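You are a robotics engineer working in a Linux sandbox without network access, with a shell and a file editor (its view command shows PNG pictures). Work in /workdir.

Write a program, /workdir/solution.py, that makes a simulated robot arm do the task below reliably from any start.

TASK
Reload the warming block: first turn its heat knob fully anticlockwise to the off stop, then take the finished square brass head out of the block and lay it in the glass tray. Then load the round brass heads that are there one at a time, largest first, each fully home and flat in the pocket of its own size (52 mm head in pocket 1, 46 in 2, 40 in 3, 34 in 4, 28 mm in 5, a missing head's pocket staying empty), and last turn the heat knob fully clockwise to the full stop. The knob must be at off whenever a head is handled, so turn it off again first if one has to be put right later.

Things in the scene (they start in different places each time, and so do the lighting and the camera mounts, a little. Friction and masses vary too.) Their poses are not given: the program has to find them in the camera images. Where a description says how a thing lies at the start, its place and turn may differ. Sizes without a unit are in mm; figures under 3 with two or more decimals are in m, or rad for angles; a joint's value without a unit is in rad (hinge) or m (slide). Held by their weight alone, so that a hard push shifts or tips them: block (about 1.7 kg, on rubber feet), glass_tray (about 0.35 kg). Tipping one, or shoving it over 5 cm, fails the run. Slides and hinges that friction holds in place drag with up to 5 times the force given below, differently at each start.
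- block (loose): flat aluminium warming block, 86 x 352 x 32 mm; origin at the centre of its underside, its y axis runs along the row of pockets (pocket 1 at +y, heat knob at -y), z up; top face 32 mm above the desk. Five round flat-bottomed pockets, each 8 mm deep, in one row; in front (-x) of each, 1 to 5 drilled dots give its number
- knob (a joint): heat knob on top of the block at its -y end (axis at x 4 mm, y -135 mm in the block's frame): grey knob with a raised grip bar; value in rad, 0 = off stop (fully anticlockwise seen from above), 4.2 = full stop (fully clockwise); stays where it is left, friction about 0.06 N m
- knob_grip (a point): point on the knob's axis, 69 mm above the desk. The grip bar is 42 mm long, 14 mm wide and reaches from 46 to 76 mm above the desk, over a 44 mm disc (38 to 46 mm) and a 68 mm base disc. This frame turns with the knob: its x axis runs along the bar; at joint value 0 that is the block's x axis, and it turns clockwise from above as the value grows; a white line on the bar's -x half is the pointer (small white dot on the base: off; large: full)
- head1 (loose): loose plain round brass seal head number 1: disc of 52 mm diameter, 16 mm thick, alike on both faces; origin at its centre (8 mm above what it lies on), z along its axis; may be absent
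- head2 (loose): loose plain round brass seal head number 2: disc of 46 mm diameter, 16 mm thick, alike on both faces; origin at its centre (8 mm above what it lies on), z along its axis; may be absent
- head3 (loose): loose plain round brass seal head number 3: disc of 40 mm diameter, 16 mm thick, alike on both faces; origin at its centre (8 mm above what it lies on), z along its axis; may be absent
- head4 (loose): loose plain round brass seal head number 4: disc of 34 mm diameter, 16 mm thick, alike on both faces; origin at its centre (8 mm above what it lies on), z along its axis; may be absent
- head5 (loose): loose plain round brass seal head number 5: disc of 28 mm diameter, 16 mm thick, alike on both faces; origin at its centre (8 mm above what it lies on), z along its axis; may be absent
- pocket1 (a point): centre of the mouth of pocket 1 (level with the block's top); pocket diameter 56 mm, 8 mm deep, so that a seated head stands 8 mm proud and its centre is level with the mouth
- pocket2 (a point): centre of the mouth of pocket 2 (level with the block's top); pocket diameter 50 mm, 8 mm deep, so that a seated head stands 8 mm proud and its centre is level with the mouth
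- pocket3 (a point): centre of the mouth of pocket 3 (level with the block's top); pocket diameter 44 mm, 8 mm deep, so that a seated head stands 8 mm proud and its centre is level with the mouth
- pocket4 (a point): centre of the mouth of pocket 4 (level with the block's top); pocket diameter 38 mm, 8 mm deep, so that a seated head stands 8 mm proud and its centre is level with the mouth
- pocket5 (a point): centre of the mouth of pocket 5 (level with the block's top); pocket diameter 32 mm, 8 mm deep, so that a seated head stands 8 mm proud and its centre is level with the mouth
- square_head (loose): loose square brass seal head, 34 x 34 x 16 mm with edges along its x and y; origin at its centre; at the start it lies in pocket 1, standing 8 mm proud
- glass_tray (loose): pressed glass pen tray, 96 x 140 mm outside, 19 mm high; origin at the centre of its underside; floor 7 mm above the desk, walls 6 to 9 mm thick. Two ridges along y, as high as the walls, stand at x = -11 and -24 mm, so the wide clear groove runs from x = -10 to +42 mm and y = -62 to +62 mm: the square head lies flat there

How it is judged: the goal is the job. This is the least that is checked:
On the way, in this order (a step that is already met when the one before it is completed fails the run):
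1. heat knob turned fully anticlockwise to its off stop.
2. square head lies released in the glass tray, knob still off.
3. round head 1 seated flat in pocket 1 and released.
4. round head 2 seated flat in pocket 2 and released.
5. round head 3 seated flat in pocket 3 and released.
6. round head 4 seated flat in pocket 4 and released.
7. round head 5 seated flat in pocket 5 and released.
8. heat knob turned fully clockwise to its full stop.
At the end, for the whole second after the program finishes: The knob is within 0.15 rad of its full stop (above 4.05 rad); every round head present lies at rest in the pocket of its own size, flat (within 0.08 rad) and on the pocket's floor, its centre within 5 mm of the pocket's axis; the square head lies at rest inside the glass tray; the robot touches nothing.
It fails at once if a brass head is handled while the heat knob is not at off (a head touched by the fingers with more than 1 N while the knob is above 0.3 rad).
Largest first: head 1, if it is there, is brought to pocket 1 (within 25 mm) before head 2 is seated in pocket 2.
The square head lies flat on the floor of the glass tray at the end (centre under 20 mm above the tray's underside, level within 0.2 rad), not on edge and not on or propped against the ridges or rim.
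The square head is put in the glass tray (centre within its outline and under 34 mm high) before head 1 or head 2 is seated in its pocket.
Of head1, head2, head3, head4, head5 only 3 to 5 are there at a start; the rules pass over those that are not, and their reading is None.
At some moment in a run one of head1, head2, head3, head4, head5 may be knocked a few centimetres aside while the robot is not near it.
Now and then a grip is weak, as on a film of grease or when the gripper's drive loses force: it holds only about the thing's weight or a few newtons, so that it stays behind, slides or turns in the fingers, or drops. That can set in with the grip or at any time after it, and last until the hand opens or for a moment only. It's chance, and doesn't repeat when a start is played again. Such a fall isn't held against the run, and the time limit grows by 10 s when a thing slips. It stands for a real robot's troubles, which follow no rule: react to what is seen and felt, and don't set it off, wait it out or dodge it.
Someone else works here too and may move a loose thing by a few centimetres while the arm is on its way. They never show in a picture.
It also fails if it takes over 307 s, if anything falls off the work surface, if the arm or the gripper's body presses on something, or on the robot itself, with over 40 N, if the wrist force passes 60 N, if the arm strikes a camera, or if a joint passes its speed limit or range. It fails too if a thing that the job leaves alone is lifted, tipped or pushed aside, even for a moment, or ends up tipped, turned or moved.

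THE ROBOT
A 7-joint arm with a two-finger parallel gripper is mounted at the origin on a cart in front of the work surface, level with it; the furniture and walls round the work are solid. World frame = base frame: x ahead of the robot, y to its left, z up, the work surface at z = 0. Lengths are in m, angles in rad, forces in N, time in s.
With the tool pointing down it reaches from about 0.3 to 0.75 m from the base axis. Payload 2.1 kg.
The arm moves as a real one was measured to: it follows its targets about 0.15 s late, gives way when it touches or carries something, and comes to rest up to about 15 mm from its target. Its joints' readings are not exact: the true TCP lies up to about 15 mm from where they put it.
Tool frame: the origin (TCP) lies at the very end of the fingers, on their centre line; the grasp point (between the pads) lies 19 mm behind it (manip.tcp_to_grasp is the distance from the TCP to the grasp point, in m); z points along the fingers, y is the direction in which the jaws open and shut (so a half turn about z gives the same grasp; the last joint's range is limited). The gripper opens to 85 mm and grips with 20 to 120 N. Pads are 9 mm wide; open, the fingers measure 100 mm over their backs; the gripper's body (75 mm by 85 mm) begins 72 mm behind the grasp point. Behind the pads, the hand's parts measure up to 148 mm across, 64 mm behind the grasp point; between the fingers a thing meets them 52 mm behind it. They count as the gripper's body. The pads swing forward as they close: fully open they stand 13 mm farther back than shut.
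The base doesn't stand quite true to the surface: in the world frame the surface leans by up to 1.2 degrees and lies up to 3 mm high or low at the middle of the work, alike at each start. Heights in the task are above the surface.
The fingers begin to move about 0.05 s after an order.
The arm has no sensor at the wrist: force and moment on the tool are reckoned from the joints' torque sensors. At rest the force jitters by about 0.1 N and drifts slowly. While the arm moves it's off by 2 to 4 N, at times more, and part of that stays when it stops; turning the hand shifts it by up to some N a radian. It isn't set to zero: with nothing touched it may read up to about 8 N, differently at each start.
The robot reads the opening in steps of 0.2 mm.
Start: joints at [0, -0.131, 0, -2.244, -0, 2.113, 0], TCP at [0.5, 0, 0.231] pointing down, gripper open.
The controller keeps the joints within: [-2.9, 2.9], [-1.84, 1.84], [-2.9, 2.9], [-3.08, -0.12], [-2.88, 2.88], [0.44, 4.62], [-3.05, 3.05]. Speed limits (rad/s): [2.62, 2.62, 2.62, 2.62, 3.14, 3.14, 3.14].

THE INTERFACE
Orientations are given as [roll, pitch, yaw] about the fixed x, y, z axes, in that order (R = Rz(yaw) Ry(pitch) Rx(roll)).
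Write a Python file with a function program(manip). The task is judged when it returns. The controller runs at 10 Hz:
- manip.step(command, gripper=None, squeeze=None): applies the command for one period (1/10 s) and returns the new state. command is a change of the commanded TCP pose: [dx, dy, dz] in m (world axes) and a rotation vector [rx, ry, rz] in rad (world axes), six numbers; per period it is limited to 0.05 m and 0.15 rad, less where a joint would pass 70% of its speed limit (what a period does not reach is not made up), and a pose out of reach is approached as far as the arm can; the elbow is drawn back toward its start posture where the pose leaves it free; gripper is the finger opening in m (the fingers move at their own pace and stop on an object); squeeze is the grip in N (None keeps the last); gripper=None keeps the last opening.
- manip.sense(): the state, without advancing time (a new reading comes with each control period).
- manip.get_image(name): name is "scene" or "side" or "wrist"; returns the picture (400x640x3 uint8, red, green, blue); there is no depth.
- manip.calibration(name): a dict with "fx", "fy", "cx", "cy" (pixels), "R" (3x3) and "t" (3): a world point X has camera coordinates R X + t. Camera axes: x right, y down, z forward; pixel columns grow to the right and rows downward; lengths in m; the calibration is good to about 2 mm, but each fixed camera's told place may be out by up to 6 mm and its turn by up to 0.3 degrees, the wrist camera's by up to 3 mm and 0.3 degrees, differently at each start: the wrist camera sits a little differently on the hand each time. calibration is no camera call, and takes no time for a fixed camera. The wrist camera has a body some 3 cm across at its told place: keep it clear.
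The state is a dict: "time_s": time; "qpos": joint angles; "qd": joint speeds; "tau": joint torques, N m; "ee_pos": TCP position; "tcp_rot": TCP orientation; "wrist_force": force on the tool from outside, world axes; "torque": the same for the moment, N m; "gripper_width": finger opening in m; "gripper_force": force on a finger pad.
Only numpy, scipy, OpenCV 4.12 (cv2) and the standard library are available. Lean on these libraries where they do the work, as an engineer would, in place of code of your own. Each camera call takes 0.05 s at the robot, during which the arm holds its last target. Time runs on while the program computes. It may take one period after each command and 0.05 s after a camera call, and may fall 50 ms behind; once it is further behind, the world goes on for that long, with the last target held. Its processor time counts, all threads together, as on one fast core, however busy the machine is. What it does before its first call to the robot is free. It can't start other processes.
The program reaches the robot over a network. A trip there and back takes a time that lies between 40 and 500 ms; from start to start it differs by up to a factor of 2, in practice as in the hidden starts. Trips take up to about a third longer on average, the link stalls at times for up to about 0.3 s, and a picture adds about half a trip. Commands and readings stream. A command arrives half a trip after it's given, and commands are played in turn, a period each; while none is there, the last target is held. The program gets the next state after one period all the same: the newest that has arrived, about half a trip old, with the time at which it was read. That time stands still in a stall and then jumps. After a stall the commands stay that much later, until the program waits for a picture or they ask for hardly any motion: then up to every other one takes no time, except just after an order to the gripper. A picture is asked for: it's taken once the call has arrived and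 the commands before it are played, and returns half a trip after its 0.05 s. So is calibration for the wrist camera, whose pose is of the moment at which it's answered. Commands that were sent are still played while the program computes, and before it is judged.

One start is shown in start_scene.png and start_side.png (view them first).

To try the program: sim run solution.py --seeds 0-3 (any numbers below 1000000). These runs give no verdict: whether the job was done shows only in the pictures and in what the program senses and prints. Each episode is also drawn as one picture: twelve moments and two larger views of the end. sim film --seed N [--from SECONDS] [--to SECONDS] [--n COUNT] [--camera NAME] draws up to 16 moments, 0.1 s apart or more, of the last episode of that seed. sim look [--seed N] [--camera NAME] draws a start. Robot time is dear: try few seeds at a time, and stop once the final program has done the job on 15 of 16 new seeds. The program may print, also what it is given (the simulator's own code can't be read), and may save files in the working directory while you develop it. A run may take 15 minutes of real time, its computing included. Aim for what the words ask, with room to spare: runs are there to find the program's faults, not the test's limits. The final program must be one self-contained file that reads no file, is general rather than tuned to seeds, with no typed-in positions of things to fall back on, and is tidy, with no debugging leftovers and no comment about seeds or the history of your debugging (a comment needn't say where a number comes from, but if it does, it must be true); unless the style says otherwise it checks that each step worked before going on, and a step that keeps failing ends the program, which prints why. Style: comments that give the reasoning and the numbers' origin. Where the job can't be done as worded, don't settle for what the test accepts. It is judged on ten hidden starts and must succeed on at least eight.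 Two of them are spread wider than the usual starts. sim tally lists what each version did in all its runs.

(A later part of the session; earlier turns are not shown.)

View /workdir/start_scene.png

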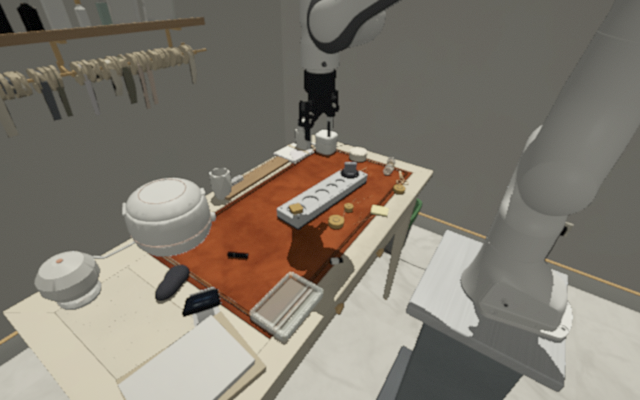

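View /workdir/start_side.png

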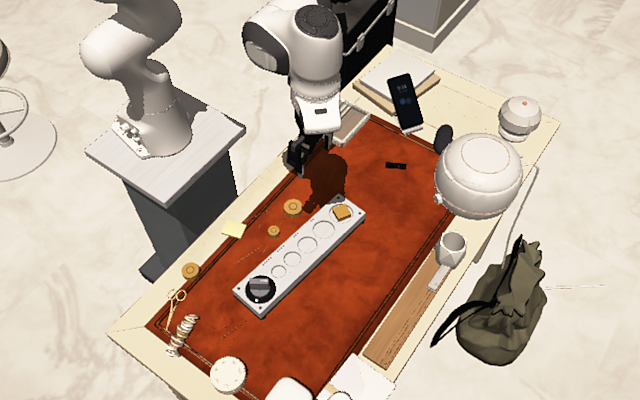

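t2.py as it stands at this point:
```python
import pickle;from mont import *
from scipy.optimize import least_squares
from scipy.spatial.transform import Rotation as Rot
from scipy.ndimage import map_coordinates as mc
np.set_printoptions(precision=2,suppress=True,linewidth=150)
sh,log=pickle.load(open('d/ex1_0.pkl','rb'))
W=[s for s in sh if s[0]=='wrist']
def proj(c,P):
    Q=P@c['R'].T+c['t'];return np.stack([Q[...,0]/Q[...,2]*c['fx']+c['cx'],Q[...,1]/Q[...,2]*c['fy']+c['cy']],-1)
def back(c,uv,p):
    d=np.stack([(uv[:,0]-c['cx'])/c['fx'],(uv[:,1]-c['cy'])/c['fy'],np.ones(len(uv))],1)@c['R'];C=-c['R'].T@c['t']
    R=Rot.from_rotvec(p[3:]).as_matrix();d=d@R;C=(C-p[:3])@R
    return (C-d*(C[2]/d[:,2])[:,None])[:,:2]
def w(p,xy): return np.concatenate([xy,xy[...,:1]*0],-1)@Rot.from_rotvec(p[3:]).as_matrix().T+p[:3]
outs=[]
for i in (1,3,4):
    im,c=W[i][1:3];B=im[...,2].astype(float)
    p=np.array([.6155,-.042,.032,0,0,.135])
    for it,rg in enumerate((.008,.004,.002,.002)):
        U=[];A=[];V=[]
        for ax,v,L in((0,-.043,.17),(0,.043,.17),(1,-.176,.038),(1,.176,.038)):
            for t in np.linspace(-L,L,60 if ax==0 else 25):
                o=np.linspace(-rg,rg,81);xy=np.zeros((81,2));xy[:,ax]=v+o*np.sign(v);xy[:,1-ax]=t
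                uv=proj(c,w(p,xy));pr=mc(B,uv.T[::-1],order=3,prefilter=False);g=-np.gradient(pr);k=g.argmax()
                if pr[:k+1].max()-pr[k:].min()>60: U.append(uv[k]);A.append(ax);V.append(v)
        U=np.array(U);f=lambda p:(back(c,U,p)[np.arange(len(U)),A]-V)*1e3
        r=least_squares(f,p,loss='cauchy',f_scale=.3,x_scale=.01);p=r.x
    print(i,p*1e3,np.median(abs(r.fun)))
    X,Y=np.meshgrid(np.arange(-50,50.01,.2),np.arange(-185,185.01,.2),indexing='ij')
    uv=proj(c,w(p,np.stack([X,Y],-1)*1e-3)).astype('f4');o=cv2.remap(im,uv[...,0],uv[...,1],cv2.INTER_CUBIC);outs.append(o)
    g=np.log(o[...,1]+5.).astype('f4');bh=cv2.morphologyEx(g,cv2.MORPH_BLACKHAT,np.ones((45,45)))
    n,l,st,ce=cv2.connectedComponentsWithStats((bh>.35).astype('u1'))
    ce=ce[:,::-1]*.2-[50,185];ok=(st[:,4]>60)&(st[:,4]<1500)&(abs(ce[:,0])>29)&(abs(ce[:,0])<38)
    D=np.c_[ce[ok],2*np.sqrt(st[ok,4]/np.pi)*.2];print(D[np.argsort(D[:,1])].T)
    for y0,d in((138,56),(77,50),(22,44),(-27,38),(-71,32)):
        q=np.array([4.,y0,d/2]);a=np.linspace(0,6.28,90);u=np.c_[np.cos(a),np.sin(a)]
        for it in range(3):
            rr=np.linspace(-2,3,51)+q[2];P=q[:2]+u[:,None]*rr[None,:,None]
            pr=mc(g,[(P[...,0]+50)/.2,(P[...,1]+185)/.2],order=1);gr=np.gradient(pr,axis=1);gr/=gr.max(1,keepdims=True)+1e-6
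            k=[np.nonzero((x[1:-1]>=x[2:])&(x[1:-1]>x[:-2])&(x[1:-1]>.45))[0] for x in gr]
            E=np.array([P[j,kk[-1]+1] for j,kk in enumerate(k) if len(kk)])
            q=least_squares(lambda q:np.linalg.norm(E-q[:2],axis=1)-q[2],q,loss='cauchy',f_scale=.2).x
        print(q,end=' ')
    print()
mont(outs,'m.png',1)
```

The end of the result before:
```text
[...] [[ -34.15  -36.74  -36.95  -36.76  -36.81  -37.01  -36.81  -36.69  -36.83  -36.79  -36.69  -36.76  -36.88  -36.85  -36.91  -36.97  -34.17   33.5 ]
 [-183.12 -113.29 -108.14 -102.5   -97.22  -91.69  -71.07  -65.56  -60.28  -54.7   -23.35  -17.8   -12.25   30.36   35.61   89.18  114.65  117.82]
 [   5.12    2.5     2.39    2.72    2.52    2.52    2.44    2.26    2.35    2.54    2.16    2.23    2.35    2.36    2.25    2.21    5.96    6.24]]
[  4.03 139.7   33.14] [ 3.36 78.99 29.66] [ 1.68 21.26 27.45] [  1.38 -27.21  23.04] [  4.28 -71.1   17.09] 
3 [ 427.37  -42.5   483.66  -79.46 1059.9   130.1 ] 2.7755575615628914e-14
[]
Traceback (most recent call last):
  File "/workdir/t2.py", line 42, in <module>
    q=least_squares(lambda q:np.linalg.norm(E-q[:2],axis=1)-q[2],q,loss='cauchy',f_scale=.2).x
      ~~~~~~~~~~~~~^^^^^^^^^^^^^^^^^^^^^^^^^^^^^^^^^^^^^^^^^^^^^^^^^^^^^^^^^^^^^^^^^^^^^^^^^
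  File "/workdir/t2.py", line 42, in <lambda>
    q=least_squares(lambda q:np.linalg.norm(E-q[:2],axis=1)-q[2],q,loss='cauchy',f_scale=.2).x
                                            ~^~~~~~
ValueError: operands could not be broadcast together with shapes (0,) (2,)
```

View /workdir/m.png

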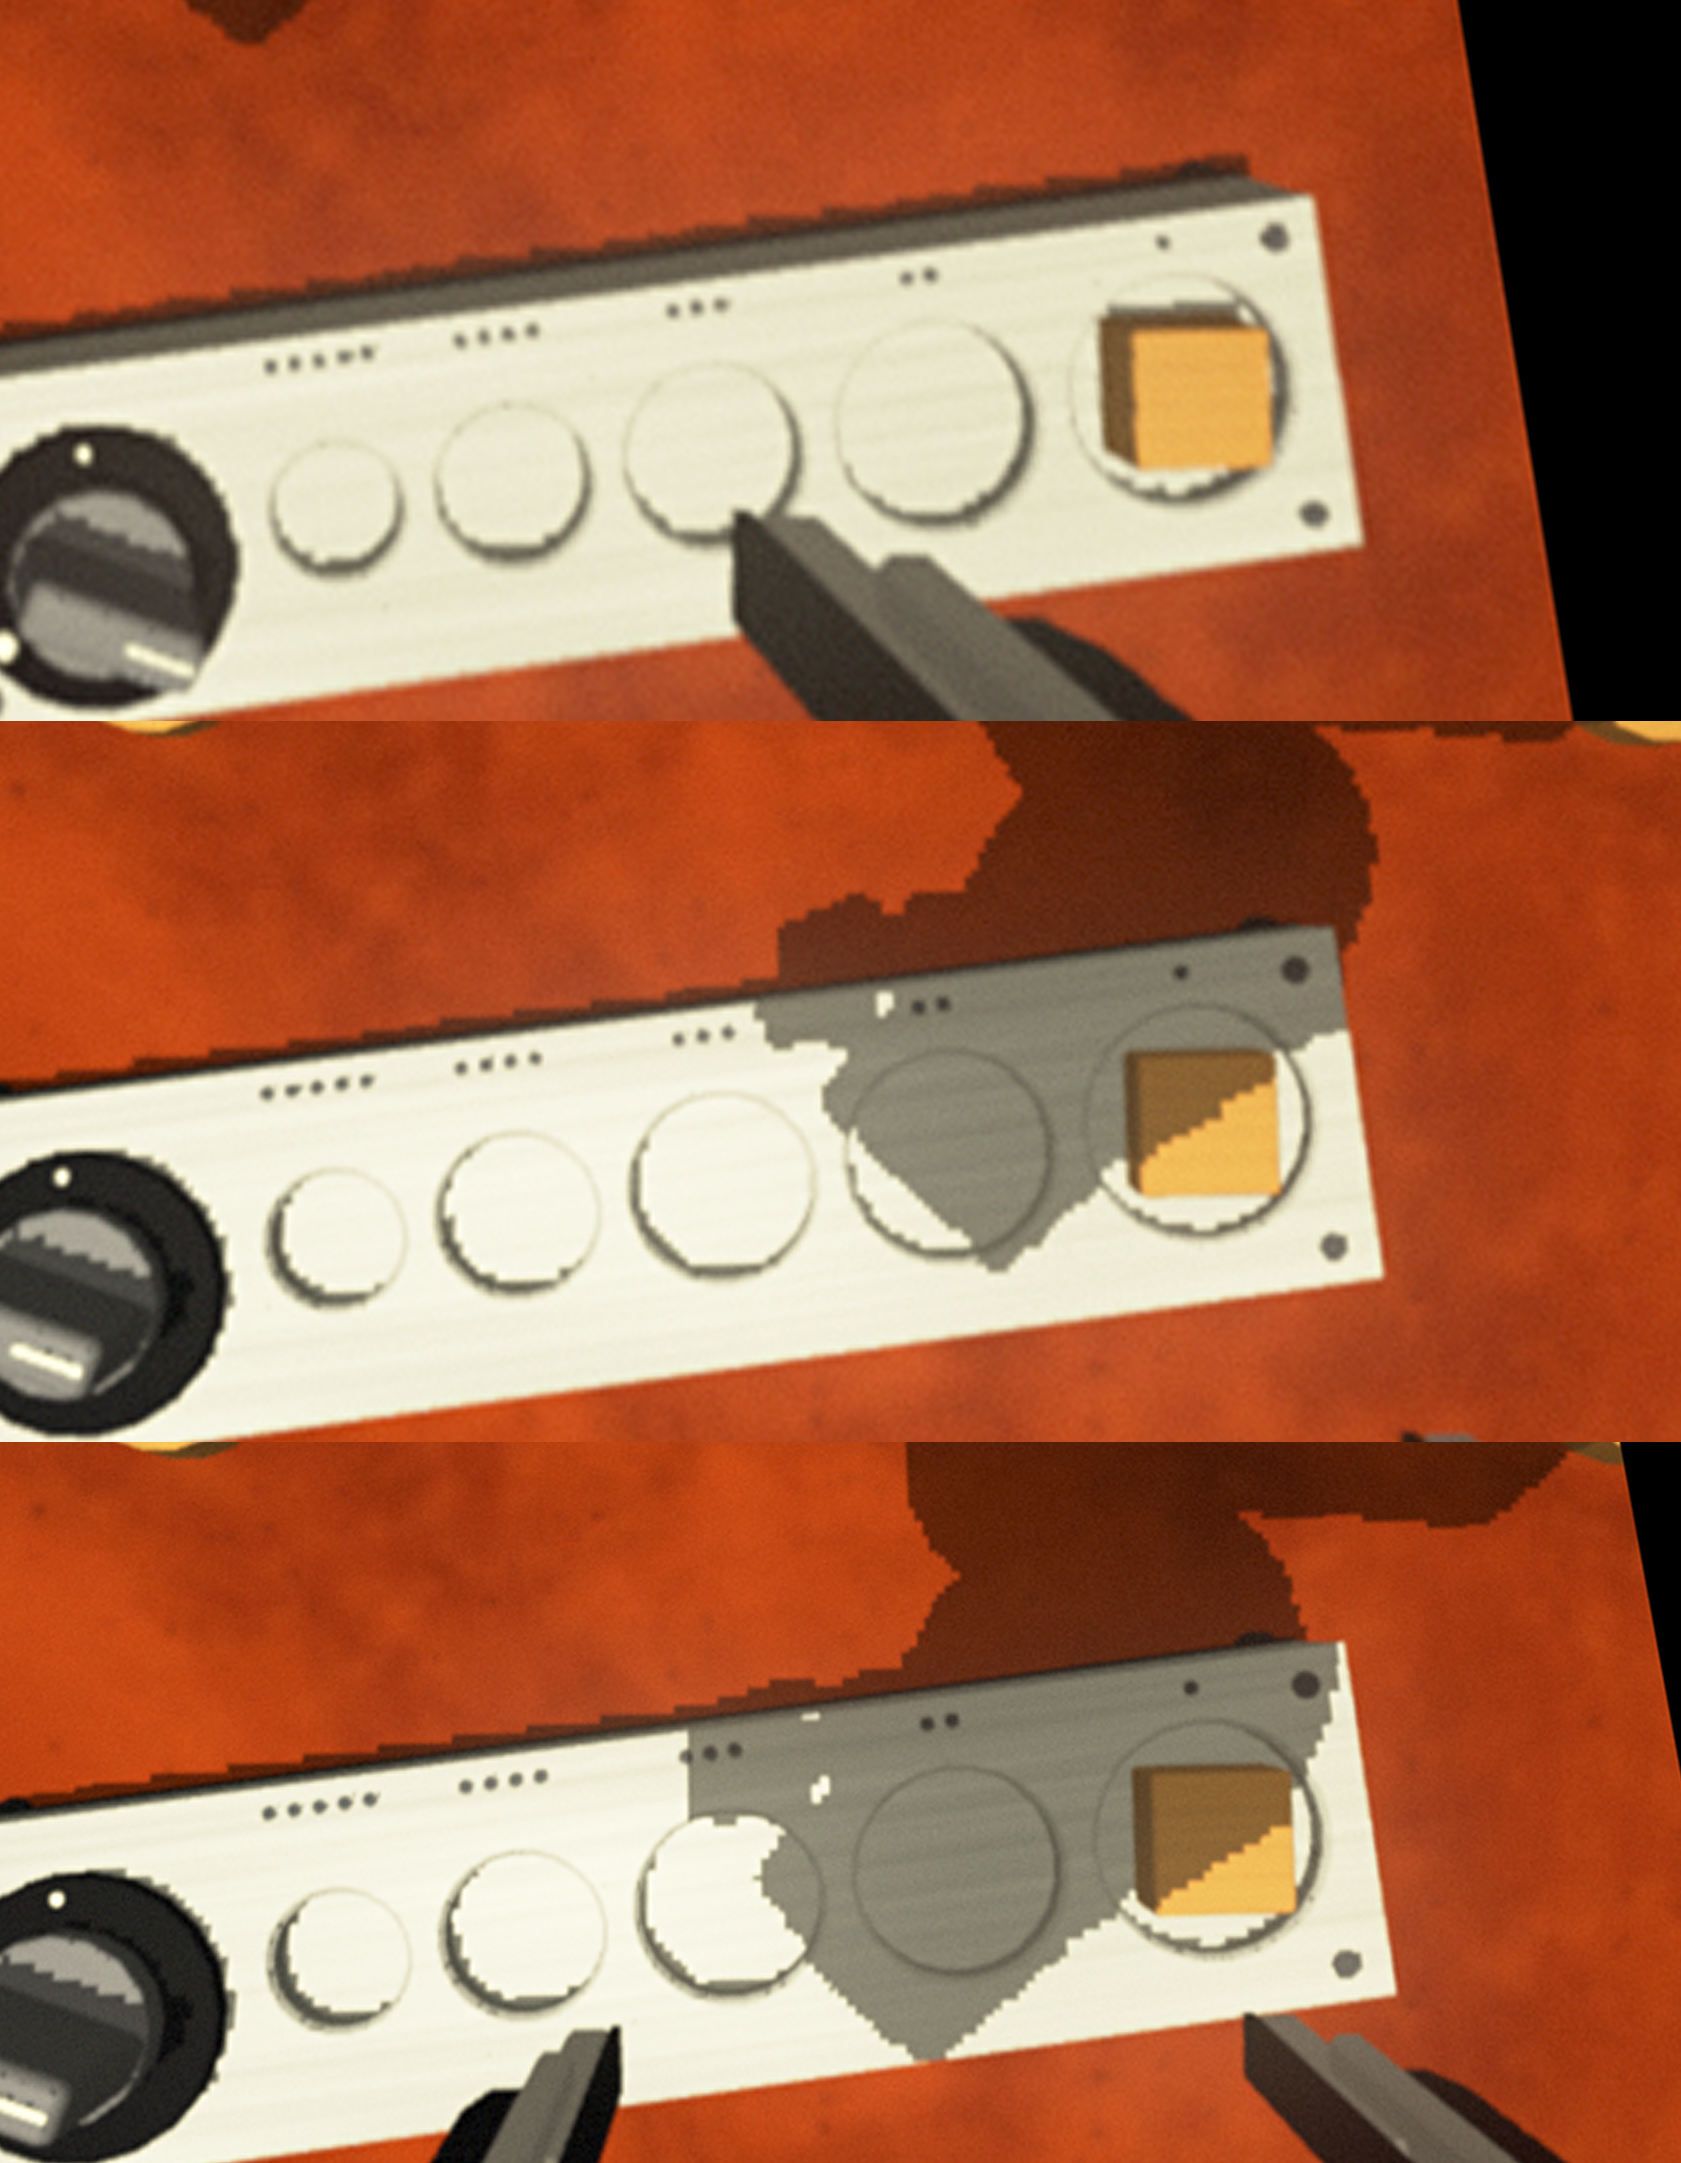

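```bash
cd /workdir; sed -i 's/p=np.array(\[.6155,-.042,.032,0,0,.135\])/p=np.array([.617,-.059,.034,0,0,.13])/; s/(.008,.004,.002,.002)/(.014,.008,.004,.002,.002)/; s/((138,56),(77,50),(22,44),(-27,38),(-71,32))/((136,56),(75,50),(20,44),(-29,38),(-72,32))/' t2.py; python3 t2.py
```

View /workdir/m.png

```text
1 [616.97 -58.79  46.88 -24.84 -51.94 127.45] 0.09931899690672485
[[ -33.84   33.68  -36.56  -36.8   -36.58  -36.65  -36.84  -36.6   -36.5   -36.63  -36.57  -36.49  -36.53  -36.65  -36.67  -36.67  -36.72   33.8
   -33.86]
 [-164.64 -164.41  -86.74  -81.09  -74.82  -68.97  -62.84  -40.05  -33.95  -28.11  -21.93   12.71   18.85   24.98   72.07   77.83  137.01  164.75
   164.91]
 [   6.39    5.95    2.65    2.52    2.89    2.69    2.67    2.59    2.4     2.51    2.66    2.36    2.41    2.5     2.52    2.38    2.33    6.36
     6.35]]
[  2.6  136.08  26.4 ] [ 1.91 74.35 23.97] [ 1.77 20.08 21.85] [  5.99 -28.22  22.72] [  1.1  -71.78  19.46] 
3 [612.7  -63.54  43.65 -34.91 -38.5  126.22] 0.09633117087765042
[[  33.45  -33.79  -36.66  -36.66  -36.49  -36.62  -36.85  -36.57  -36.74  -36.61  -36.62  -36.57   37.29  -36.71  -36.59  -36.69  -36.7   -36.7
    33.92  -34.11]
 [-164.53 -164.46  -86.83  -81.02  -74.97  -68.63  -63.04  -40.06  -34.13  -28.14  -22.04   13.08   18.41   18.97   25.     71.83   77.78  136.88
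   164.57  165.07]
 [   6.41    6.21    2.7     2.6     2.56    2.83    2.75    2.5     2.52    2.74    2.65    2.54    3.14    2.71    2.47    2.55    2.93    2.79
     6.4     6.8 ]]
[ -0.72 135.14  29.02] [ 1.81 74.51 24.17] [-0.31 18.15 22.73] [ -0.37 -31.71  19.77] [  1.98 -71.43  18.55] 
4 [615.96 -59.26  46.03  -5.14 -66.17 134.85] 0.19720937135080802
[[ -34.08   33.84  -36.76  -36.69  -36.64  -36.67  -36.55  -36.49  -36.53  -36.59  -36.42  -36.26  -36.31  -36.29  -31.23  -36.09  -36.14  -35.92
    34.1   -32.79]
 [-164.52 -163.63  -85.76  -79.55  -73.64  -67.58  -61.59  -38.53  -32.33  -26.46  -20.43   14.56   20.56   26.7    39.68   73.41   79.42  137.84
   164.43  165.54]
 [   6.64    6.59    2.89    3.03    2.92    2.99    2.76    2.67    2.92    2.69    2.58    2.54    2.77    2.75    2.29    3.11    3.15    3.29
     6.23    6.46]]
[ -0.1  135.86  28.32] [ 4.13 76.31 26.7 ] [-0.11 20.86 23.04] [ -0.12 -28.87  20.07] [ -0.2  -72.89  17.29]
```

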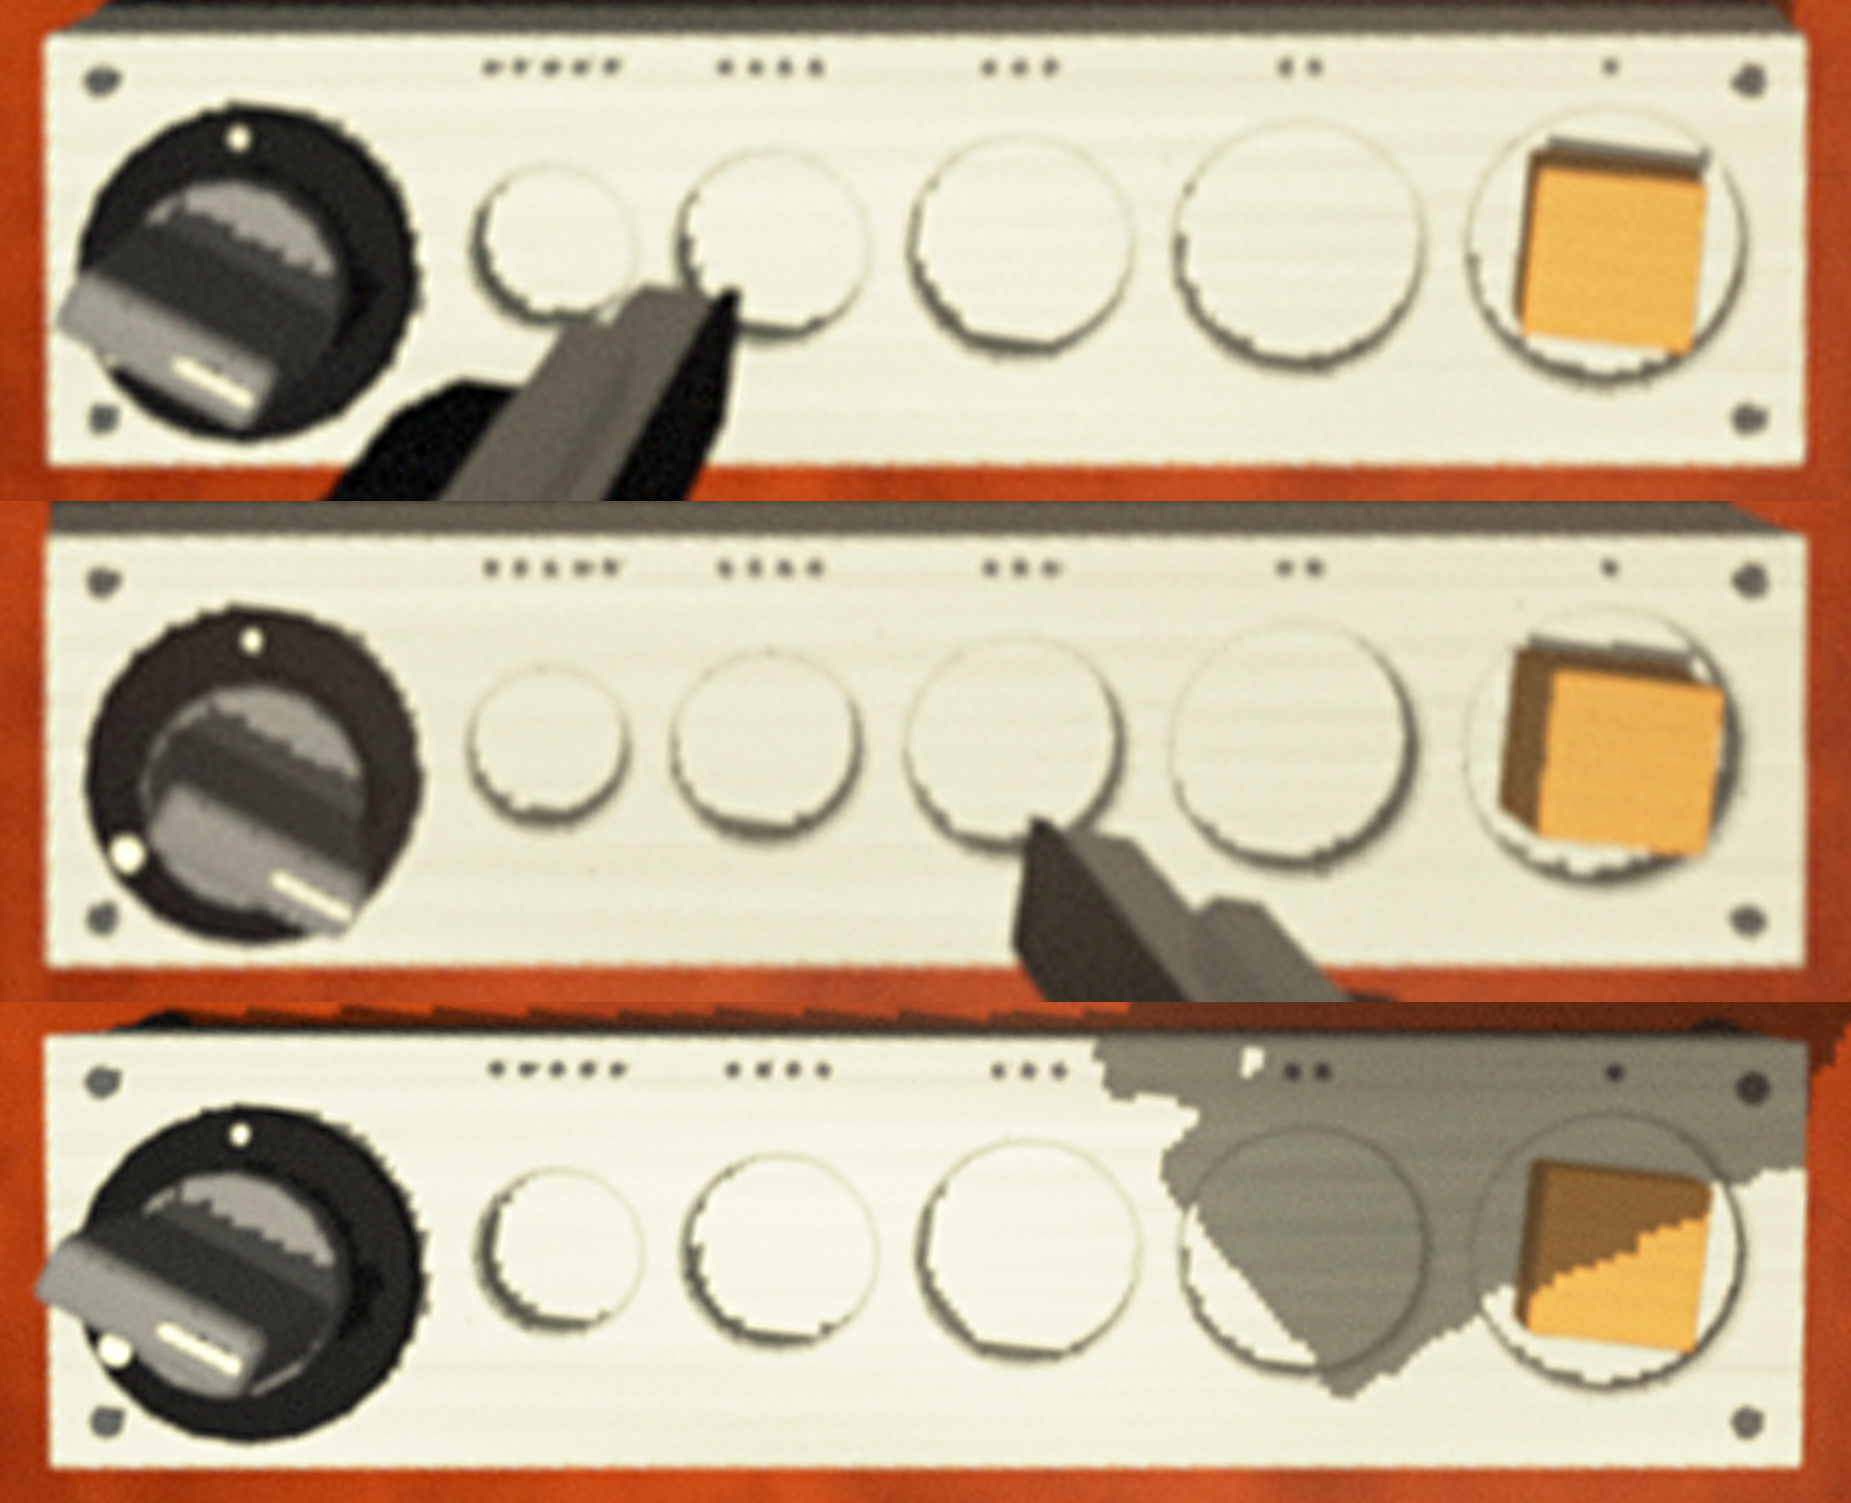

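```bash
cd /workdir; cat > ex2.py <<'E'
import numpy as np, cv2, pickle, time, os
from scipy.spatial.transform import Rotation as Rot
np.set_printoptions(precision=4,suppress=True)
def program(m):
    s=m.sense(); log=[];shots=[]
    cur=np.r_[.5,0,.231,0,0,0]
    def st(d,g=None,tag=''):
        d=np.array(d,float);cur[:]+=d;s=m.step(d,gripper=g);log.append((cur.copy(),s,tag));return s
    def go(p,g=None,w=8):
        d=np.array(p)-cur[:3];n=int(max(np.linalg.norm(d)/0.015,4))+1
        u=np.linspace(0,1,n+1);u=3*u*u-2*u**3
        for k in np.diff(u): s=st(np.r_[d*k,0,0,0],g)
        for i in range(w): s=st([0]*6)
        return s
    def shot(): shots.append(('wrist',m.get_image('wrist'),m.calibration('wrist'),m.sense()))
    go([.55,0.0,.12]);shot()
    for ax in range(3):
        e=np.eye(6)[ax]*.001
        for sg,n in((1,10),(0,4),(-1,20),(0,4),(1,10),(0,4)):
            for i in range(n): st(e*sg,tag='r%d'%ax)
    for g in (0,.04,.06,.085):
        s=go([.45,0,.045],g,10);f0=s['wrist_force'][2]
        for i in range(60):
            s=st([0,0,-.0015,0,0,0],tag='c')
            if s['wrist_force'][2]-f0>10:break
        for i in range(4): s=st([0]*6,tag='c')
        print(g,s['ee_pos'],cur,s['wrist_force']);shot()
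    go([.45,0,.1])
    pickle.dump((shots,log),open('d/ex2.pkl','wb'))
E
sim run ex2.py --seeds 1; cat > t3.py <<'E'
import pickle,numpy as np
np.set_printoptions(precision=1,suppress=True,linewidth=170)
sh,log=pickle.load(open('d/ex2.pkl','rb'))
for i,(c,s,t) in enumerate(log[:290]):
    if t and (t=='c' or i%2==0): print(t,c[:3]*1e3,s['ee_pos']*1e3,(s['qpos']-log[20][1]['qpos'])*1e3,s['wrist_force'])
E
python3 t3.py
```

```text
seed 1: ran (44.58 s)
  peaks (forces smoothed over 0.04 s; joint_speed as a share of its limit): {'wrist_N': 18.02, 'joint_speed': 0.26}; upsets: ['head2 knocked at 42.5 s']
  printed:
    0 [ 0.4461 -0.0011  0.0047] [ 0.45   0.    -0.006  0.     0.     0.   ] [-3.8517 -2.0512 14.0152]
    0.04 [0.4442 0.0004 0.0033] [ 0.45   0.    -0.009  0.     0.     0.   ] [-2.7027 -3.4667 13.4658]
    0.06 [ 0.444   0.0014 -0.0001] [ 0.45    0.     -0.0105  0.      0.      0.    ] [-2.8632 -3.3683 12.443 ]
    0.085 [ 0.4437  0.0012 -0.0079] [ 0.45    0.     -0.0195  0.      0.      0.    ] [-3.0612 -2.0767 14.2813]
seed 1 drawn, picture: /workdir/pics/film_2_1.png
1 run
r0 [552.   0. 120.] [546.6   0.  116.9] [ 0.  -0.   0.  -1.6 -0.   0.  -0. ] [ 0.  -2.5  0.1]
r0 [554.   0. 120.] [547.4  -0.  117.5] [0. 0. 0. 0. 0. 0. 0.] [ 0.1 -1.7 -0.9]
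r0 [556.   0. 120.] [549.    0.  118.8] [-0.  0.  0.  3.  0.  0.  0.] [-0.6 -1.6 -1.6]
r0 [558.   0. 120.] [550.7   0.  119.3] [-0.   2.5  0.   7.5  0.  -0.   0. ] [-0.2 -2.1 -1.6]
r0 [560.   0. 120.] [553.   0. 119.] [-0.   8.4  0.  14.5 -0.  -0.  -0. ] [-1.  -2.1 -1.5]
r0 [560.   0. 120.] [555.2  -0.  118.9] [-0.  13.4  0.  20.9  0.  -0.  -0. ] [-0.4 -2.3 -0.5]
r0 [560.   0. 120.] [556.1  -0.  118.5] [-0.  16.2  0.  23.9  0.  -0.  -0. ] [ 0.4 -2.1 -1.1]
r0 [558.   0. 120.] [556.2  -0.  118.5] [-0.  16.2  0.  23.9 -0.  -0.  -0. ] [-0. -2. -1.]
r0 [556.   0. 120.] [556.2  -0.  118.5] [-0.  16.2  0.  23.9 -0.  -0.  -0. ] [ 0.1 -2.  -0.9]
r0 [554.   0. 120.] [556.2   0.  118.5] [ 0.  16.2  0.  23.9 -0.   0.  -0. ] [ 0.1 -2.  -1. ]
r0 [552.   0. 120.] [556.   -0.  118.4] [-0.  16.2  0.  23.7 -0.  -0.   0. ] [ 0.1 -1.6 -1.8]
r0 [550.   0. 120.] [554.7  -0.  117.4] [-0.  16.2  0.  21.1  0.  -0.  -0. ] [-0.3 -1.7 -1.1]
r0 [548.   0. 120.] [553.3  -0.  116.2] [-0.  16.2  0.  18.3 -0.   0.  -0. ] [ 0.2 -3.3 -1.7]
r0 [546.   0. 120.] [551.9   0.  115.1] [ 0.  16.2  0.  15.6 -0.  -0.   0. ] [-0.4 -2.7 -1.1]
r0 [544.   0. 120.] [550.2  -0.  114.5] [-0.  14.2  0.  11.5  0.  -0.  -0. ] [ 0.8 -2.8  0.2]
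r0 [542.   0. 120.] [547.9   0.  114.8] [-0.   8.3  0.   4.4  0.   0.   0. ] [ 1.1 -2.  -0.6]
r0 [540.   0. 120.] [545.4  -0.  115. ] [-0.   2.6  0.  -2.8 -0.   0.  -0. ] [ 0.5 -2.  -0.5]
r0 [540.   0. 120.] [543.1   0.  115. ] [-0.  -2.4  0.  -9.4 -0.  -0.  -0. ] [ 0.3 -3.1 -0.8]
r0 [540.   0. 120.] [542.3  -0.  115.3] [ -0.   -4.9   0.  -11.9  -0.   -0.   -0. ] [-0.2 -2.7 -0.7]
r0 [542.   0. 120.] [542.3  -0.  115.3] [ -0.   -4.9   0.  -12.   -0.   -0.    0. ] [-0.4 -2.7 -0.8]
r0 [544.   0. 120.] [542.3   0.  115.3] [ -0.   -4.9   0.  -11.9  -0.   -0.   -0. ] [-0.4 -2.6 -0.7]
r0 [546.   0. 120.] [542.3  -0.  115.3] [ -0.   -4.9   0.  -11.9  -0.   -0.   -0. ] [-0.5 -2.5 -0.7]
r0 [548.   0. 120.] [542.4   0.  115.4] [ -0.   -4.9   0.  -11.7  -0.   -0.   -0. ] [ 0.1 -3.1 -0.8]
r0 [550.   0. 120.] [543.8   0.  116.5] [-0. -5.  0. -9.  0.  0. -0.] [-0.1 -2.4 -0.5]
r0 [550.   0. 120.] [545.2   0.  117.6] [-0.  -5.   0.  -6.4 -0.  -0.  -0. ] [ 0.5 -2.1 -1.2]
r0 [550.   0. 120.] [545.5  -0.  117.9] [-0.  -4.9  0.  -5.7  0.   0.   0. ] [ 1.6 -2.2 -0.7]
r1 [550.   2. 120.] [545.5   0.  117.9] [ 0.  -4.9  0.  -5.7  0.  -0.  -0. ] [ 1.5 -2.3 -0.8]
r1 [550.   4. 120.] [545.5   0.1 117.9] [ 0.  -4.9  0.1 -5.7 -0.   0.  -0. ] [ 1.2 -2.2 -0.7]
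r1 [550.   6. 120.] [545.5   1.7 117.9] [ 1.6 -5.   1.4 -5.7  0.   0.  -0. ] [ 1.5 -3.  -0.7]
r1 [550.   8. 120.] [545.5   3.9 117.9] [ 4.3 -4.9  2.8 -5.7 -0.   0.  -0. ] [ 1.2 -3.4 -1.1]
r1 [550.  10. 120.] [545.5   5.7 117.9] [ 6.6 -5.   3.8 -5.7 -0.  -0.  -0. ] [ 0.7 -2.9  0. ]
r1 [550.  10. 120.] [545.5   7.6 117.9] [ 9.  -4.9  4.7 -5.7 -0.  -0.   0. ] [-0.1 -3.1 -0.1]
r1 [550.  10. 120.] [545.5   8.1 117.9] [ 9.8 -4.9  4.8 -5.7 -0.  -0.   0. ] [ 0.3 -3.1 -0.6]
r1 [550.   8. 120.] [545.4   8.1 117.9] [ 9.8 -4.9  4.8 -5.8  0.   0.  -0. ] [-0.  -3.1 -0.7]
r1 [550.   6. 120.] [545.4   8.1 117.9] [ 9.8 -5.   4.8 -5.8  0.   0.  -0. ] [ 0.1 -3.2 -0.5]
r1 [550.   4. 120.] [545.5   7.5 117.9] [ 9.8 -5.   3.8 -5.7 -0.   0.  -0. ] [ 0.8 -3.4 -1. ]
r1 [550.   2. 120.] [545.5   5.5 117.9] [ 9.7 -5.   0.3 -5.7 -0.  -0.  -0. ] [-0.1 -1.  -0.9]
r1 [550.   0. 120.] [545.5   3.8 117.9] [ 8.4 -5.  -1.5 -5.7  0.  -0.  -0. ] [ 0.8 -2.9 -1.1]
r1 [550.  -2. 120.] [545.5   1.7 117.9] [ 6.1 -4.9 -2.9 -5.7 -0.   0.  -0. ] [ 1.3 -1.7 -0.3]
r1 [550.  -4. 120.] [545.5  -0.2 117.9] [ 3.9 -4.9 -4.1 -5.7 -0.  -0.   0. ] [-0.7 -2.3 -1.7]
r1 [550.  -6. 120.] [545.5  -2.1 117.9] [ 1.5 -4.9 -5.2 -5.8 -0.   0.  -0. ] [ 0.7 -2.7 -1.2]
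r1 [550.  -8. 120.] [545.5  -4.  117.9] [-0.9 -4.9 -6.2 -5.7 -0.  -0.  -0. ] [ 1.  -2.7 -1.3]
r1 [550. -10. 120.] [545.5  -5.9 117.9] [-3.4 -4.9 -7.1 -5.7 -0.  -0.  -0. ] [ 1.1 -1.6  0. ]
r1 [550. -10. 120.] [545.5  -7.8 117.9] [-6.  -5.  -7.9 -5.8  0.   0.   0. ] [ 0.5 -2.5 -1.7]
r1 [550. -10. 120.] [545.4  -8.3 117.9] [-6.9 -4.9 -7.9 -5.8 -0.  -0.  -0. ] [ 1.6 -2.9 -0.9]
r1 [550.  -8. 120.] [545.4  -8.3 117.9] [-6.9 -5.  -7.9 -5.7 -0.  -0.  -0. ] [ 1.3 -2.7 -1.2]
r1 [550.  -6. 120.] [545.4  -8.3 117.9] [-6.9 -4.9 -7.9 -5.7 -0.  -0.   0. ] [ 1.5 -3.  -1.2]
r1 [550.  -4. 120.] [545.5  -7.7 117.9] [-6.9 -4.9 -6.8 -5.7 -0.   0.  -0. ] [ 1.6 -3.4 -1.1]
r1 [550.  -2. 120.] [545.5  -5.6 117.9] [-6.9 -5.  -3.2 -5.7  0.  -0.  -0. ] [ 0.2 -3.4 -1.8]
r1 [550.   0. 120.] [545.5  -3.7 117.9] [-5.9 -5.  -0.9 -5.7  0.   0.  -0. ] [ 0.5 -3.6 -1.5]
r1 [550.   0. 120.] [545.5  -1.9 117.9] [-3.9 -4.9  0.5 -5.7  0.  -0.  -0. ] [ 0.6 -3.7 -0.3]
r1 [550.   0. 120.] [545.5  -1.4 117.9] [-3.2 -4.9  0.7 -5.7 -0.  -0.  -0. ] [ 0.7 -2.9 -0.8]
r2 [550.   0. 122.] [545.5  -1.4 117.9] [-3.2 -5.   0.7 -5.7 -0.  -0.  -0. ] [ 0.5 -3.3 -0.6]
r2 [550.   0. 124.] [546.4  -1.4 118.6] [-3.2 -5.   0.7 -4.  -0.  -0.  -0. ] [-0.2 -2.1 -0.3]
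r2 [550.   0. 126.] [547.9  -1.4 119.8] [-3.2 -4.9  0.7 -1.  -0.   0.  -0. ] [ 0.7 -2.5 -1.6]
r2 [550.   0. 128.] [549.3  -1.4 120.9] [-3.2 -4.9  0.7  1.6 -0.  -0.  -0. ] [ 0.6 -2.4 -1.3]
r2 [550.   0. 130.] [550.6  -1.4 122. ] [-3.2 -5.   0.7  4.3 -0.  -0.  -0. ] [ 0.5 -2.2 -0.7]
r2 [550.   0. 130.] [551.9  -1.4 123.3] [-3.2 -5.7  0.7  6.4  0.  -0.  -0. ] [ 0.6 -1.9 -0.2]
r2 [550.   0. 130.] [552.2  -1.4 124. ] [-3.2 -6.9  0.7  6.5  0.  -0.  -0. ] [ 0.7 -2.3 -1.1]
r2 [550.   0. 128.] [552.2  -1.4 124. ] [-3.2 -6.9  0.7  6.5 -0.   0.  -0. ] [ 0.7 -2.2 -1.7]
r2 [550.   0. 126.] [552.2  -1.4 124. ] [-3.2 -6.9  0.7  6.5  0.   0.   0. ] [ 0.4 -2.1 -1.3]
r2 [550.   0. 124.] [552.2  -1.4 124. ] [-3.2 -6.9  0.7  6.5 -0.  -0.  -0. ] [ 0.7 -1.8 -1.3]
r2 [550.   0. 122.] [551.9  -1.4 123.6] [-3.2 -6.4  0.7  6.2  0.  -0.  -0. ] [-0.  -1.8 -1.7]
r2 [550.   0. 120.] [550.9  -1.4 121.7] [-3.2 -3.3  0.7  5.6 -0.   0.  -0. ] [ 0.7 -2.2 -0.9]
r2 [550.   0. 118.] [550.1  -1.4 119.6] [-3.2  0.5  0.7  5.6 -0.  -0.   0. ] [-0.  -1.8 -1.4]
r2 [550.   0. 116.] [549.5  -1.4 117.8] [-3.2  3.8  0.7  5.6  0.   0.  -0. ] [ 0.3 -3.7 -0.5]
r2 [550.   0. 114.] [548.7  -1.4 115.9] [-3.2  7.1  0.7  5.6  0.  -0.  -0. ] [ 0.1 -2.2 -1.7]
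r2 [550.   0. 112.] [548.   -1.4 114. ] [-3.2 10.6  0.7  5.6  0.  -0.  -0. ] [ 0.8 -3.3 -0.9]
r2 [550.   0. 110.] [547.2  -1.4 112.1] [-3.2 14.2  0.7  5.6 -0.  -0.  -0. ] [-0.4 -3.1 -1.2]
r2 [550.   0. 110.] [547.   -1.4 110.5] [-3.2 17.3  0.7  5.5  0.   1.9 -0. ] [-0.9 -2.7 -1.3]
r2 [550.   0. 110.] [547.1  -1.4 109.5] [-3.2 19.3  0.7  5.5 -0.   3.7 -0. ] [-1.2 -3.2 -0.6]
r2 [550.   0. 112.] [547.1  -1.4 109.6] [-3.2 19.3  0.7  5.5  0.   3.8 -0. ] [-1.2 -3.  -0.5]
r2 [550.   0. 114.] [547.2  -1.4 109.6] [-3.2 19.3  0.7  5.5  0.   4.  -0. ] [-1.2 -3.2 -0.6]
r2 [550.   0. 116.] [547.2  -1.4 109.6] [-3.2 19.3  0.7  5.5 -0.   4.2 -0. ] [-1.4 -3.  -0.4]
r2 [550.   0. 118.] [547.4  -1.4 110. ] [-3.2 18.6  0.7  5.5 -0.   4.2 -0. ] [-0.8 -3.  -0.9]
r2 [550.   0. 120.] [548.2  -1.4 112. ] [-3.2 14.8  0.7  5.5 -0.   4.2 -0. ] [-0.  -2.9 -1.2]
r2 [550.   0. 120.] [549.1  -1.4 114.1] [-3.2 11.   0.7  5.5  0.   4.2 -0. ] [ 0.  -2.9 -0.8]
r2 [550.   0. 120.] [549.3  -1.4 114.7] [-3.2 10.   0.7  5.5 -0.   4.2 -0. ] [ 1.  -2.6 -1.5]
c [450.    0.   43.5] [449.9  -1.1  40.3] [  -3.2  -65.6    0.7 -352.2    0.   274.2   -0. ] [ 1.  -4.4 -0.8]
c [450.   0.  42.] [449.9  -1.1  40.3] [  -3.2  -65.6    0.7 -352.2   -0.   274.3   -0. ] [ 0.9 -4.4 -0.8]
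c [450.    0.   40.5] [449.7  -1.1  40.2] [  -3.2  -65.6    0.7 -352.4    0.   274.2   -0. ] [ 0.2 -4.7 -0.6]
c [450.   0.  39.] [449.2  -1.1  39.8] [  -3.2  -65.6    0.7 -353.8    0.   275.1   -0. ] [ 0.6 -4.3 -1.3]
c [450.    0.   37.5] [448.6  -1.1  39.2] [  -3.2  -65.6    0.7 -356.1    0.   277.7   -0. ] [ 0.6 -3.8 -1.8]
c [450.   0.  36.] [448.   -1.1  38.6] [  -3.2  -65.6    0.7 -358.8    0.   281.1   -0. ] [ 0.5 -3.5 -1.3]
c [450.    0.   34.5] [447.5  -1.1  38. ] [  -3.2  -65.5    0.7 -361.3   -0.   284.5   -0. ] [ 0.2 -3.2 -2. ]
c [450.   0.  33.] [447.1  -1.1  37.3] [  -3.2  -64.7    0.7 -363.3   -0.   288.1   -0. ] [ 0.3 -2.8 -0.8]
c [450.    0.   31.5] [446.9  -1.1  36.1] [  -3.2  -62.1    0.7 -364.4   -0.   292.1    0. ] [ 0.3 -2.8 -1.8]
c [450.   0.  30.] [446.9  -1.1  34.6] [  -3.2  -58.     0.7 -364.6    0.   296.6   -0. ] [ 1.2 -1.9 -1.3]
c [450.    0.   28.5] [446.9  -1.1  32.7] [  -3.2  -53.     0.7 -364.6   -0.   301.6   -0. ] [ 0.7 -3.3 -1. ]
c [450.   0.  27.] [446.9  -1.1  31.1] [  -3.2  -48.4    0.7 -364.6   -0.   306.1   -0. ] [ 0.5 -3.7 -0.1]
c [450.    0.   25.5] [446.9  -1.1  29.6] [  -3.2  -44.5    0.7 -364.6   -0.   310.1   -0. ] [-0.2 -4.3  0.6]
c [450.   0.  24.] [446.9  -1.1  28. ] [  -3.2  -40.2    0.7 -364.6   -0.   314.5   -0. ] [ 0.4 -3.9 -0.1]
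c [450.    0.   22.5] [446.9  -1.1  26.6] [  -3.2  -36.2    0.7 -364.6   -0.   318.6   -0. ] [ 0.6 -3.5 -1.8]
c [450.   0.  21.] [446.9  -1.1  25.1] [  -3.2  -32.1    0.7 -364.6   -0.   322.7   -0. ] [ 1.1 -2.5 -0.9]
c [450.    0.   19.5] [446.8  -1.1  23.7] [  -3.2  -28.3    0.7 -364.6   -0.   326.5   -0. ] [ 1.1 -3.7 -0.6]
c [450.   0.  18.] [446.8  -1.1  22.2] [  -3.2  -24.1    0.7 -364.6   -0.   330.7   -0. ] [ 2.2 -3.1 -1.3]
c [450.    0.   16.5] [446.8  -1.1  20.7] [  -3.2  -20.     0.7 -364.6    0.   334.9   -0. ] [ 0.6 -1.6 -0.9]
c [450.   0.  15.] [446.7  -1.1  19.2] [  -3.2  -15.8    0.7 -364.6   -0.   339.1    0. ] [ 0.  -2.4 -0.2]
c [450.    0.   13.5] [446.7  -1.1  17.6] [  -3.2  -11.4    0.7 -364.6   -0.   343.7    0. ] [-0.2 -2.  -0.1]
c [450.   0.  12.] [446.7  -1.1  16.2] [  -3.2   -7.6    0.7 -364.6    0.   347.5   -0. ] [ 1.7 -2.8 -0.6]
c [450.    0.   10.5] [446.6  -1.1  14.6] [  -3.2   -3.1    0.7 -364.6   -0.   352.1    0. ] [-0.5 -2.9 -0.6]
c [450.   0.   9.] [446.5  -1.1  13.2] [  -3.2    0.7    0.7 -364.6   -0.   355.9   -0. ] [ 1.8 -1.9 -1.1]
c [450.    0.    7.5] [446.5  -1.1  11.7] [  -3.2    4.8    0.7 -364.6   -0.   360.2   -0. ] [-0.3 -2.6 -0.4]
c [450.   0.   6.] [446.4  -1.1  10.2] [  -3.2    9.     0.7 -364.6    0.   364.4   -0. ] [-0.1 -2.9 -2. ]
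c [450.    0.    4.5] [446.4  -1.1   8.6] [  -3.2   13.4    0.7 -364.6   -0.   369.    -0. ] [ 0.5 -2.2 -0.5]
c [450.   0.   3.] [446.3  -1.1   7.3] [  -3.2   16.9    0.7 -364.6    0.   372.5   -0. ] [ 0.3 -2.1 -0.6]
c [450.    0.    1.5] [446.2  -1.1   5.7] [  -3.2   21.4    0.7 -364.6   -0.   377.1   -0. ] [ 0.6 -3.  -0.2]
c [450.   0.  -0.] [446.3  -1.1   4.9] [  -3.2   23.8    0.7 -364.6    0.   380.    -0. ] [-3.3 -2.4  6.8]
c [450.    0.   -1.5] [446.3  -1.1   4.8] [  -3.2   23.8    0.7 -364.7   -0.   380.    -0. ] [-3.  -2.5  7.7]
c [450.   0.  -3.] [446.2  -1.1   4.8] [  -3.2   23.8    0.7 -364.7    0.   380.     0. ] [-2.9 -2.5  7.8]
c [450.    0.   -4.5] [446.2  -1.1   4.8] [  -3.2   23.8    0.7 -364.8   -0.   380.    -0. ] [-2.4 -2.4  8. ]
c [450.   0.  -6.] [446.1  -1.1   4.8] [  -3.2   23.9    0.7 -364.8    0.   380.    -0. ] [-2.3 -2.4  9.4]
c [450.   0.  -6.] [446.1  -1.1   4.7] [  -3.2   24.     0.7 -364.8   -0.   380.    -0. ] [-2.6 -2.  11.2]
c [450.   0.  -6.] [446.1  -1.1   4.7] [  -3.2   24.     0.7 -364.9    0.   380.2   -0. ] [-3.2 -2.2 13.1]
c [450.   0.  -6.] [446.1  -1.1   4.7] [  -3.2   24.     0.7 -365.    -0.   380.4   -0. ] [-3.7 -2.  14. ]
c [450.   0.  -6.] [446.1  -1.1   4.7] [  -3.2   24.     0.7 -365.    -0.   380.4   -0. ] [-3.9 -2.1 14. ]
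c [450.    0.   43.5] [454.3   0.5  41.8] [   1.8  -74.5   -0.9 -370.5    1.1  317.1   -0. ] [ 1.2 -2.1 -1.1]
c [450.   0.  42.] [454.3   0.5  41.8] [   1.8  -74.5   -0.9 -370.5    1.1  317.1    0. ] [ 1.4 -2.  -0.9]
c [450.    0.   40.5] [454.2   0.5  41.7] [   1.8  -74.5   -0.9 -370.8    1.1  317.1   -0. ] [ 1.4 -1.9 -0.8]
c [450.   0.  39.] [453.4   0.5  41.2] [   1.8  -74.4   -0.9 -372.     1.1  317.1   -0. ] [ 0.8 -2.2 -2.1]
c [450.    0.   37.5] [452.3   0.5  40.1] [   1.8  -72.6   -0.9 -373.     1.1  317.1   -0. ] [ 0.6 -2.1 -1.2]
c [450.   0.  36.] [451.5   0.5  38.8] [   1.8  -69.8   -0.9 -373.     1.1  317.1   -0. ] [ 0.9 -2.1 -0.5]
c [450.    0.   34.5] [450.5   0.5  37.3] [   1.8  -66.6   -0.9 -373.     1.1  317.1   -0. ] [ 1.6 -2.3 -0.8]
c [450.   0.  33.] [449.3   0.5  35.6] [   1.8  -62.6   -0.9 -373.     1.1  317.1   -0. ] [ 1.  -2.1 -0.3]
c [450.    0.   31.5] [448.4   0.5  34.2] [   1.8  -59.5   -0.9 -373.     1.1  317.1    0. ] [-0.2 -2.  -1.3]
c [450.   0.  30.] [447.6   0.5  32.9] [   1.8  -56.8   -0.9 -373.     1.1  317.1   -0. ] [ 1.8 -3.  -1.3]
c [450.    0.   28.5] [446.7   0.5  31.6] [   1.8  -53.8   -0.9 -373.     1.1  317.1   -0. ] [ 0.6 -3.8 -1.3]
c [450.   0.  27.] [445.8   0.5  30.3] [   1.8  -50.8   -0.9 -373.     1.1  317.1   -0. ] [ 0.2 -1.7 -1.6]
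c [450.    0.   25.5] [445.3   0.5  28.9] [   1.8  -47.5   -0.9 -373.     1.1  318.7   -0. ] [ 1.4 -2.9 -1. ]
c [450.   0.  24.] [445.1   0.5  27.6] [   1.8  -44.    -0.9 -373.     1.1  321.8    0. ] [ 0.8 -2.1 -1.2]
c [450.    0.   22.5] [445.1   0.5  25.9] [   1.8  -39.1   -0.9 -373.     1.1  326.6   -0. ] [ 0.5 -2.9 -1.5]
c [450.   0.  21.] [445.1   0.5  24.4] [   1.8  -35.1   -0.9 -373.     1.1  330.6   -0. ] [ 0.5 -3.2 -1.2]
c [450.    0.   19.5] [445.    0.5  22.9] [   1.8  -30.9   -0.9 -373.     1.1  334.9   -0. ] [ 0.5 -3.3 -0.5]
c [450.   0.  18.] [445.    0.4  21.4] [   1.8  -26.7   -0.9 -373.     1.1  339.1    0. ] [ 0.4 -3.3 -0.3]
c [450.    0.   16.5] [445.    0.4  21. ] [   1.8  -25.7   -0.9 -373.     1.1  340.1   -0. ] [ 0.5 -3.5 -0.1]
c [450.   0.  15.] [444.9   0.4  18.3] [   1.8  -18.3   -0.9 -373.     1.1  347.6   -0. ] [-0.3 -2.6 -2.1]
c [450.    0.   13.5] [444.9   0.4  17.5] [   1.8  -16.    -0.9 -373.     1.1  349.9   -0. ] [ 0.9 -2.6 -1.1]
c [450.   0.  12.] [444.9   0.4  17. ] [   1.8  -14.7   -0.9 -373.     1.1  351.5   -0. ] [ 0.7 -3.4 -0.8]
c [450.    0.   10.5] [445.    0.4  16.3] [   1.8  -12.7   -0.9 -373.     1.1  353.7    0. ] [ 0.6 -2.8 -1.8]
c [450.   0.   9.] [444.9   0.4  14.9] [   1.8   -8.7   -0.9 -373.     1.1  357.6   -0. ] [ 0.3 -2.  -1.9]
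c [450.    0.    7.5] [444.8   0.4  13.2] [   1.8   -4.    -0.9 -373.     1.1  362.2    0. ] [ 0.3 -3.7 -1.3]
c [450.   0.   6.] [444.6   0.4  11.4] [   1.8    0.8   -0.9 -373.     1.1  366.9   -0. ] [ 0.2 -2.4 -0.7]
c [450.    0.    4.5] [444.6   0.4   9.9] [   1.8    5.2   -0.9 -373.     1.1  371.4   -0. ] [ 0.8 -3.1 -0.4]
c [450.   0.   3.] [444.5   0.4   8.4] [   1.8    9.3   -0.9 -373.     1.1  375.7   -0. ] [ 0.8 -2.3  0. ]
c [450.    0.    1.5] [444.4   0.4   7.1] [   1.8   12.9   -0.9 -373.     1.1  379.4   -0. ] [ 0.9 -1.8 -0.9]
c [450.   0.  -0.] [444.4   0.4   5.6] [   1.8   17.    -0.9 -373.     1.1  383.5    0. ] [ 0.6 -1.5 -0.7]
c [450.    0.   -1.5] [444.3   0.4   4. ] [   1.8   21.4   -0.9 -373.     1.1  388.1    0. ] [ 1.3 -3.1 -0.9]
c [450.   0.  -3.] [444.4   0.4   3.5] [   1.8   22.9   -0.9 -372.9    1.1  390.    -0. ] [-2.  -3.   6.8]
c [450.    0.   -4.5] [444.4   0.4   3.5] [   1.8   22.9   -0.9 -372.9    1.1  390.    -0. ] [-1.9 -2.8  6.4]
c [450.   0.  -6.] [444.4   0.4   3.5] [   1.8   22.9   -0.9 -372.9    1.1  390.    -0. ] [-1.8 -2.9  6.6]
c [450.    0.   -7.5] [444.4   0.4   3.5] [   1.8   23.    -0.9 -373.     1.1  390.    -0. ] [-1.9 -3.4  7.8]
c [450.   0.  -9.] [444.3   0.4   3.4] [   1.8   23.1   -0.9 -372.9    1.1  390.     0. ] [-2.3 -3.6  9. ]
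c [450.   0.  -9.] [444.3   0.4   3.4] [   1.8   23.2   -0.9 -372.9    1.1  390.    -0. ] [-2.5 -3.6 10.3]
c [450.   0.  -9.] [444.2   0.4   3.3] [   1.8   23.3   -0.9 -372.9    1.1  390.    -0. ] [-2.5 -3.8 11.8]
c [450.   0.  -9.] [444.2   0.4   3.3] [   1.8   23.4   -0.8 -372.9    1.1  390.1   -0. ] [-3.  -3.5 13.4]
c [450.   0.  -9.] [444.2   0.4   3.3] [   1.8   23.4   -0.9 -372.9    1.1  390.1   -0. ] [-2.7 -3.5 13.5]
```

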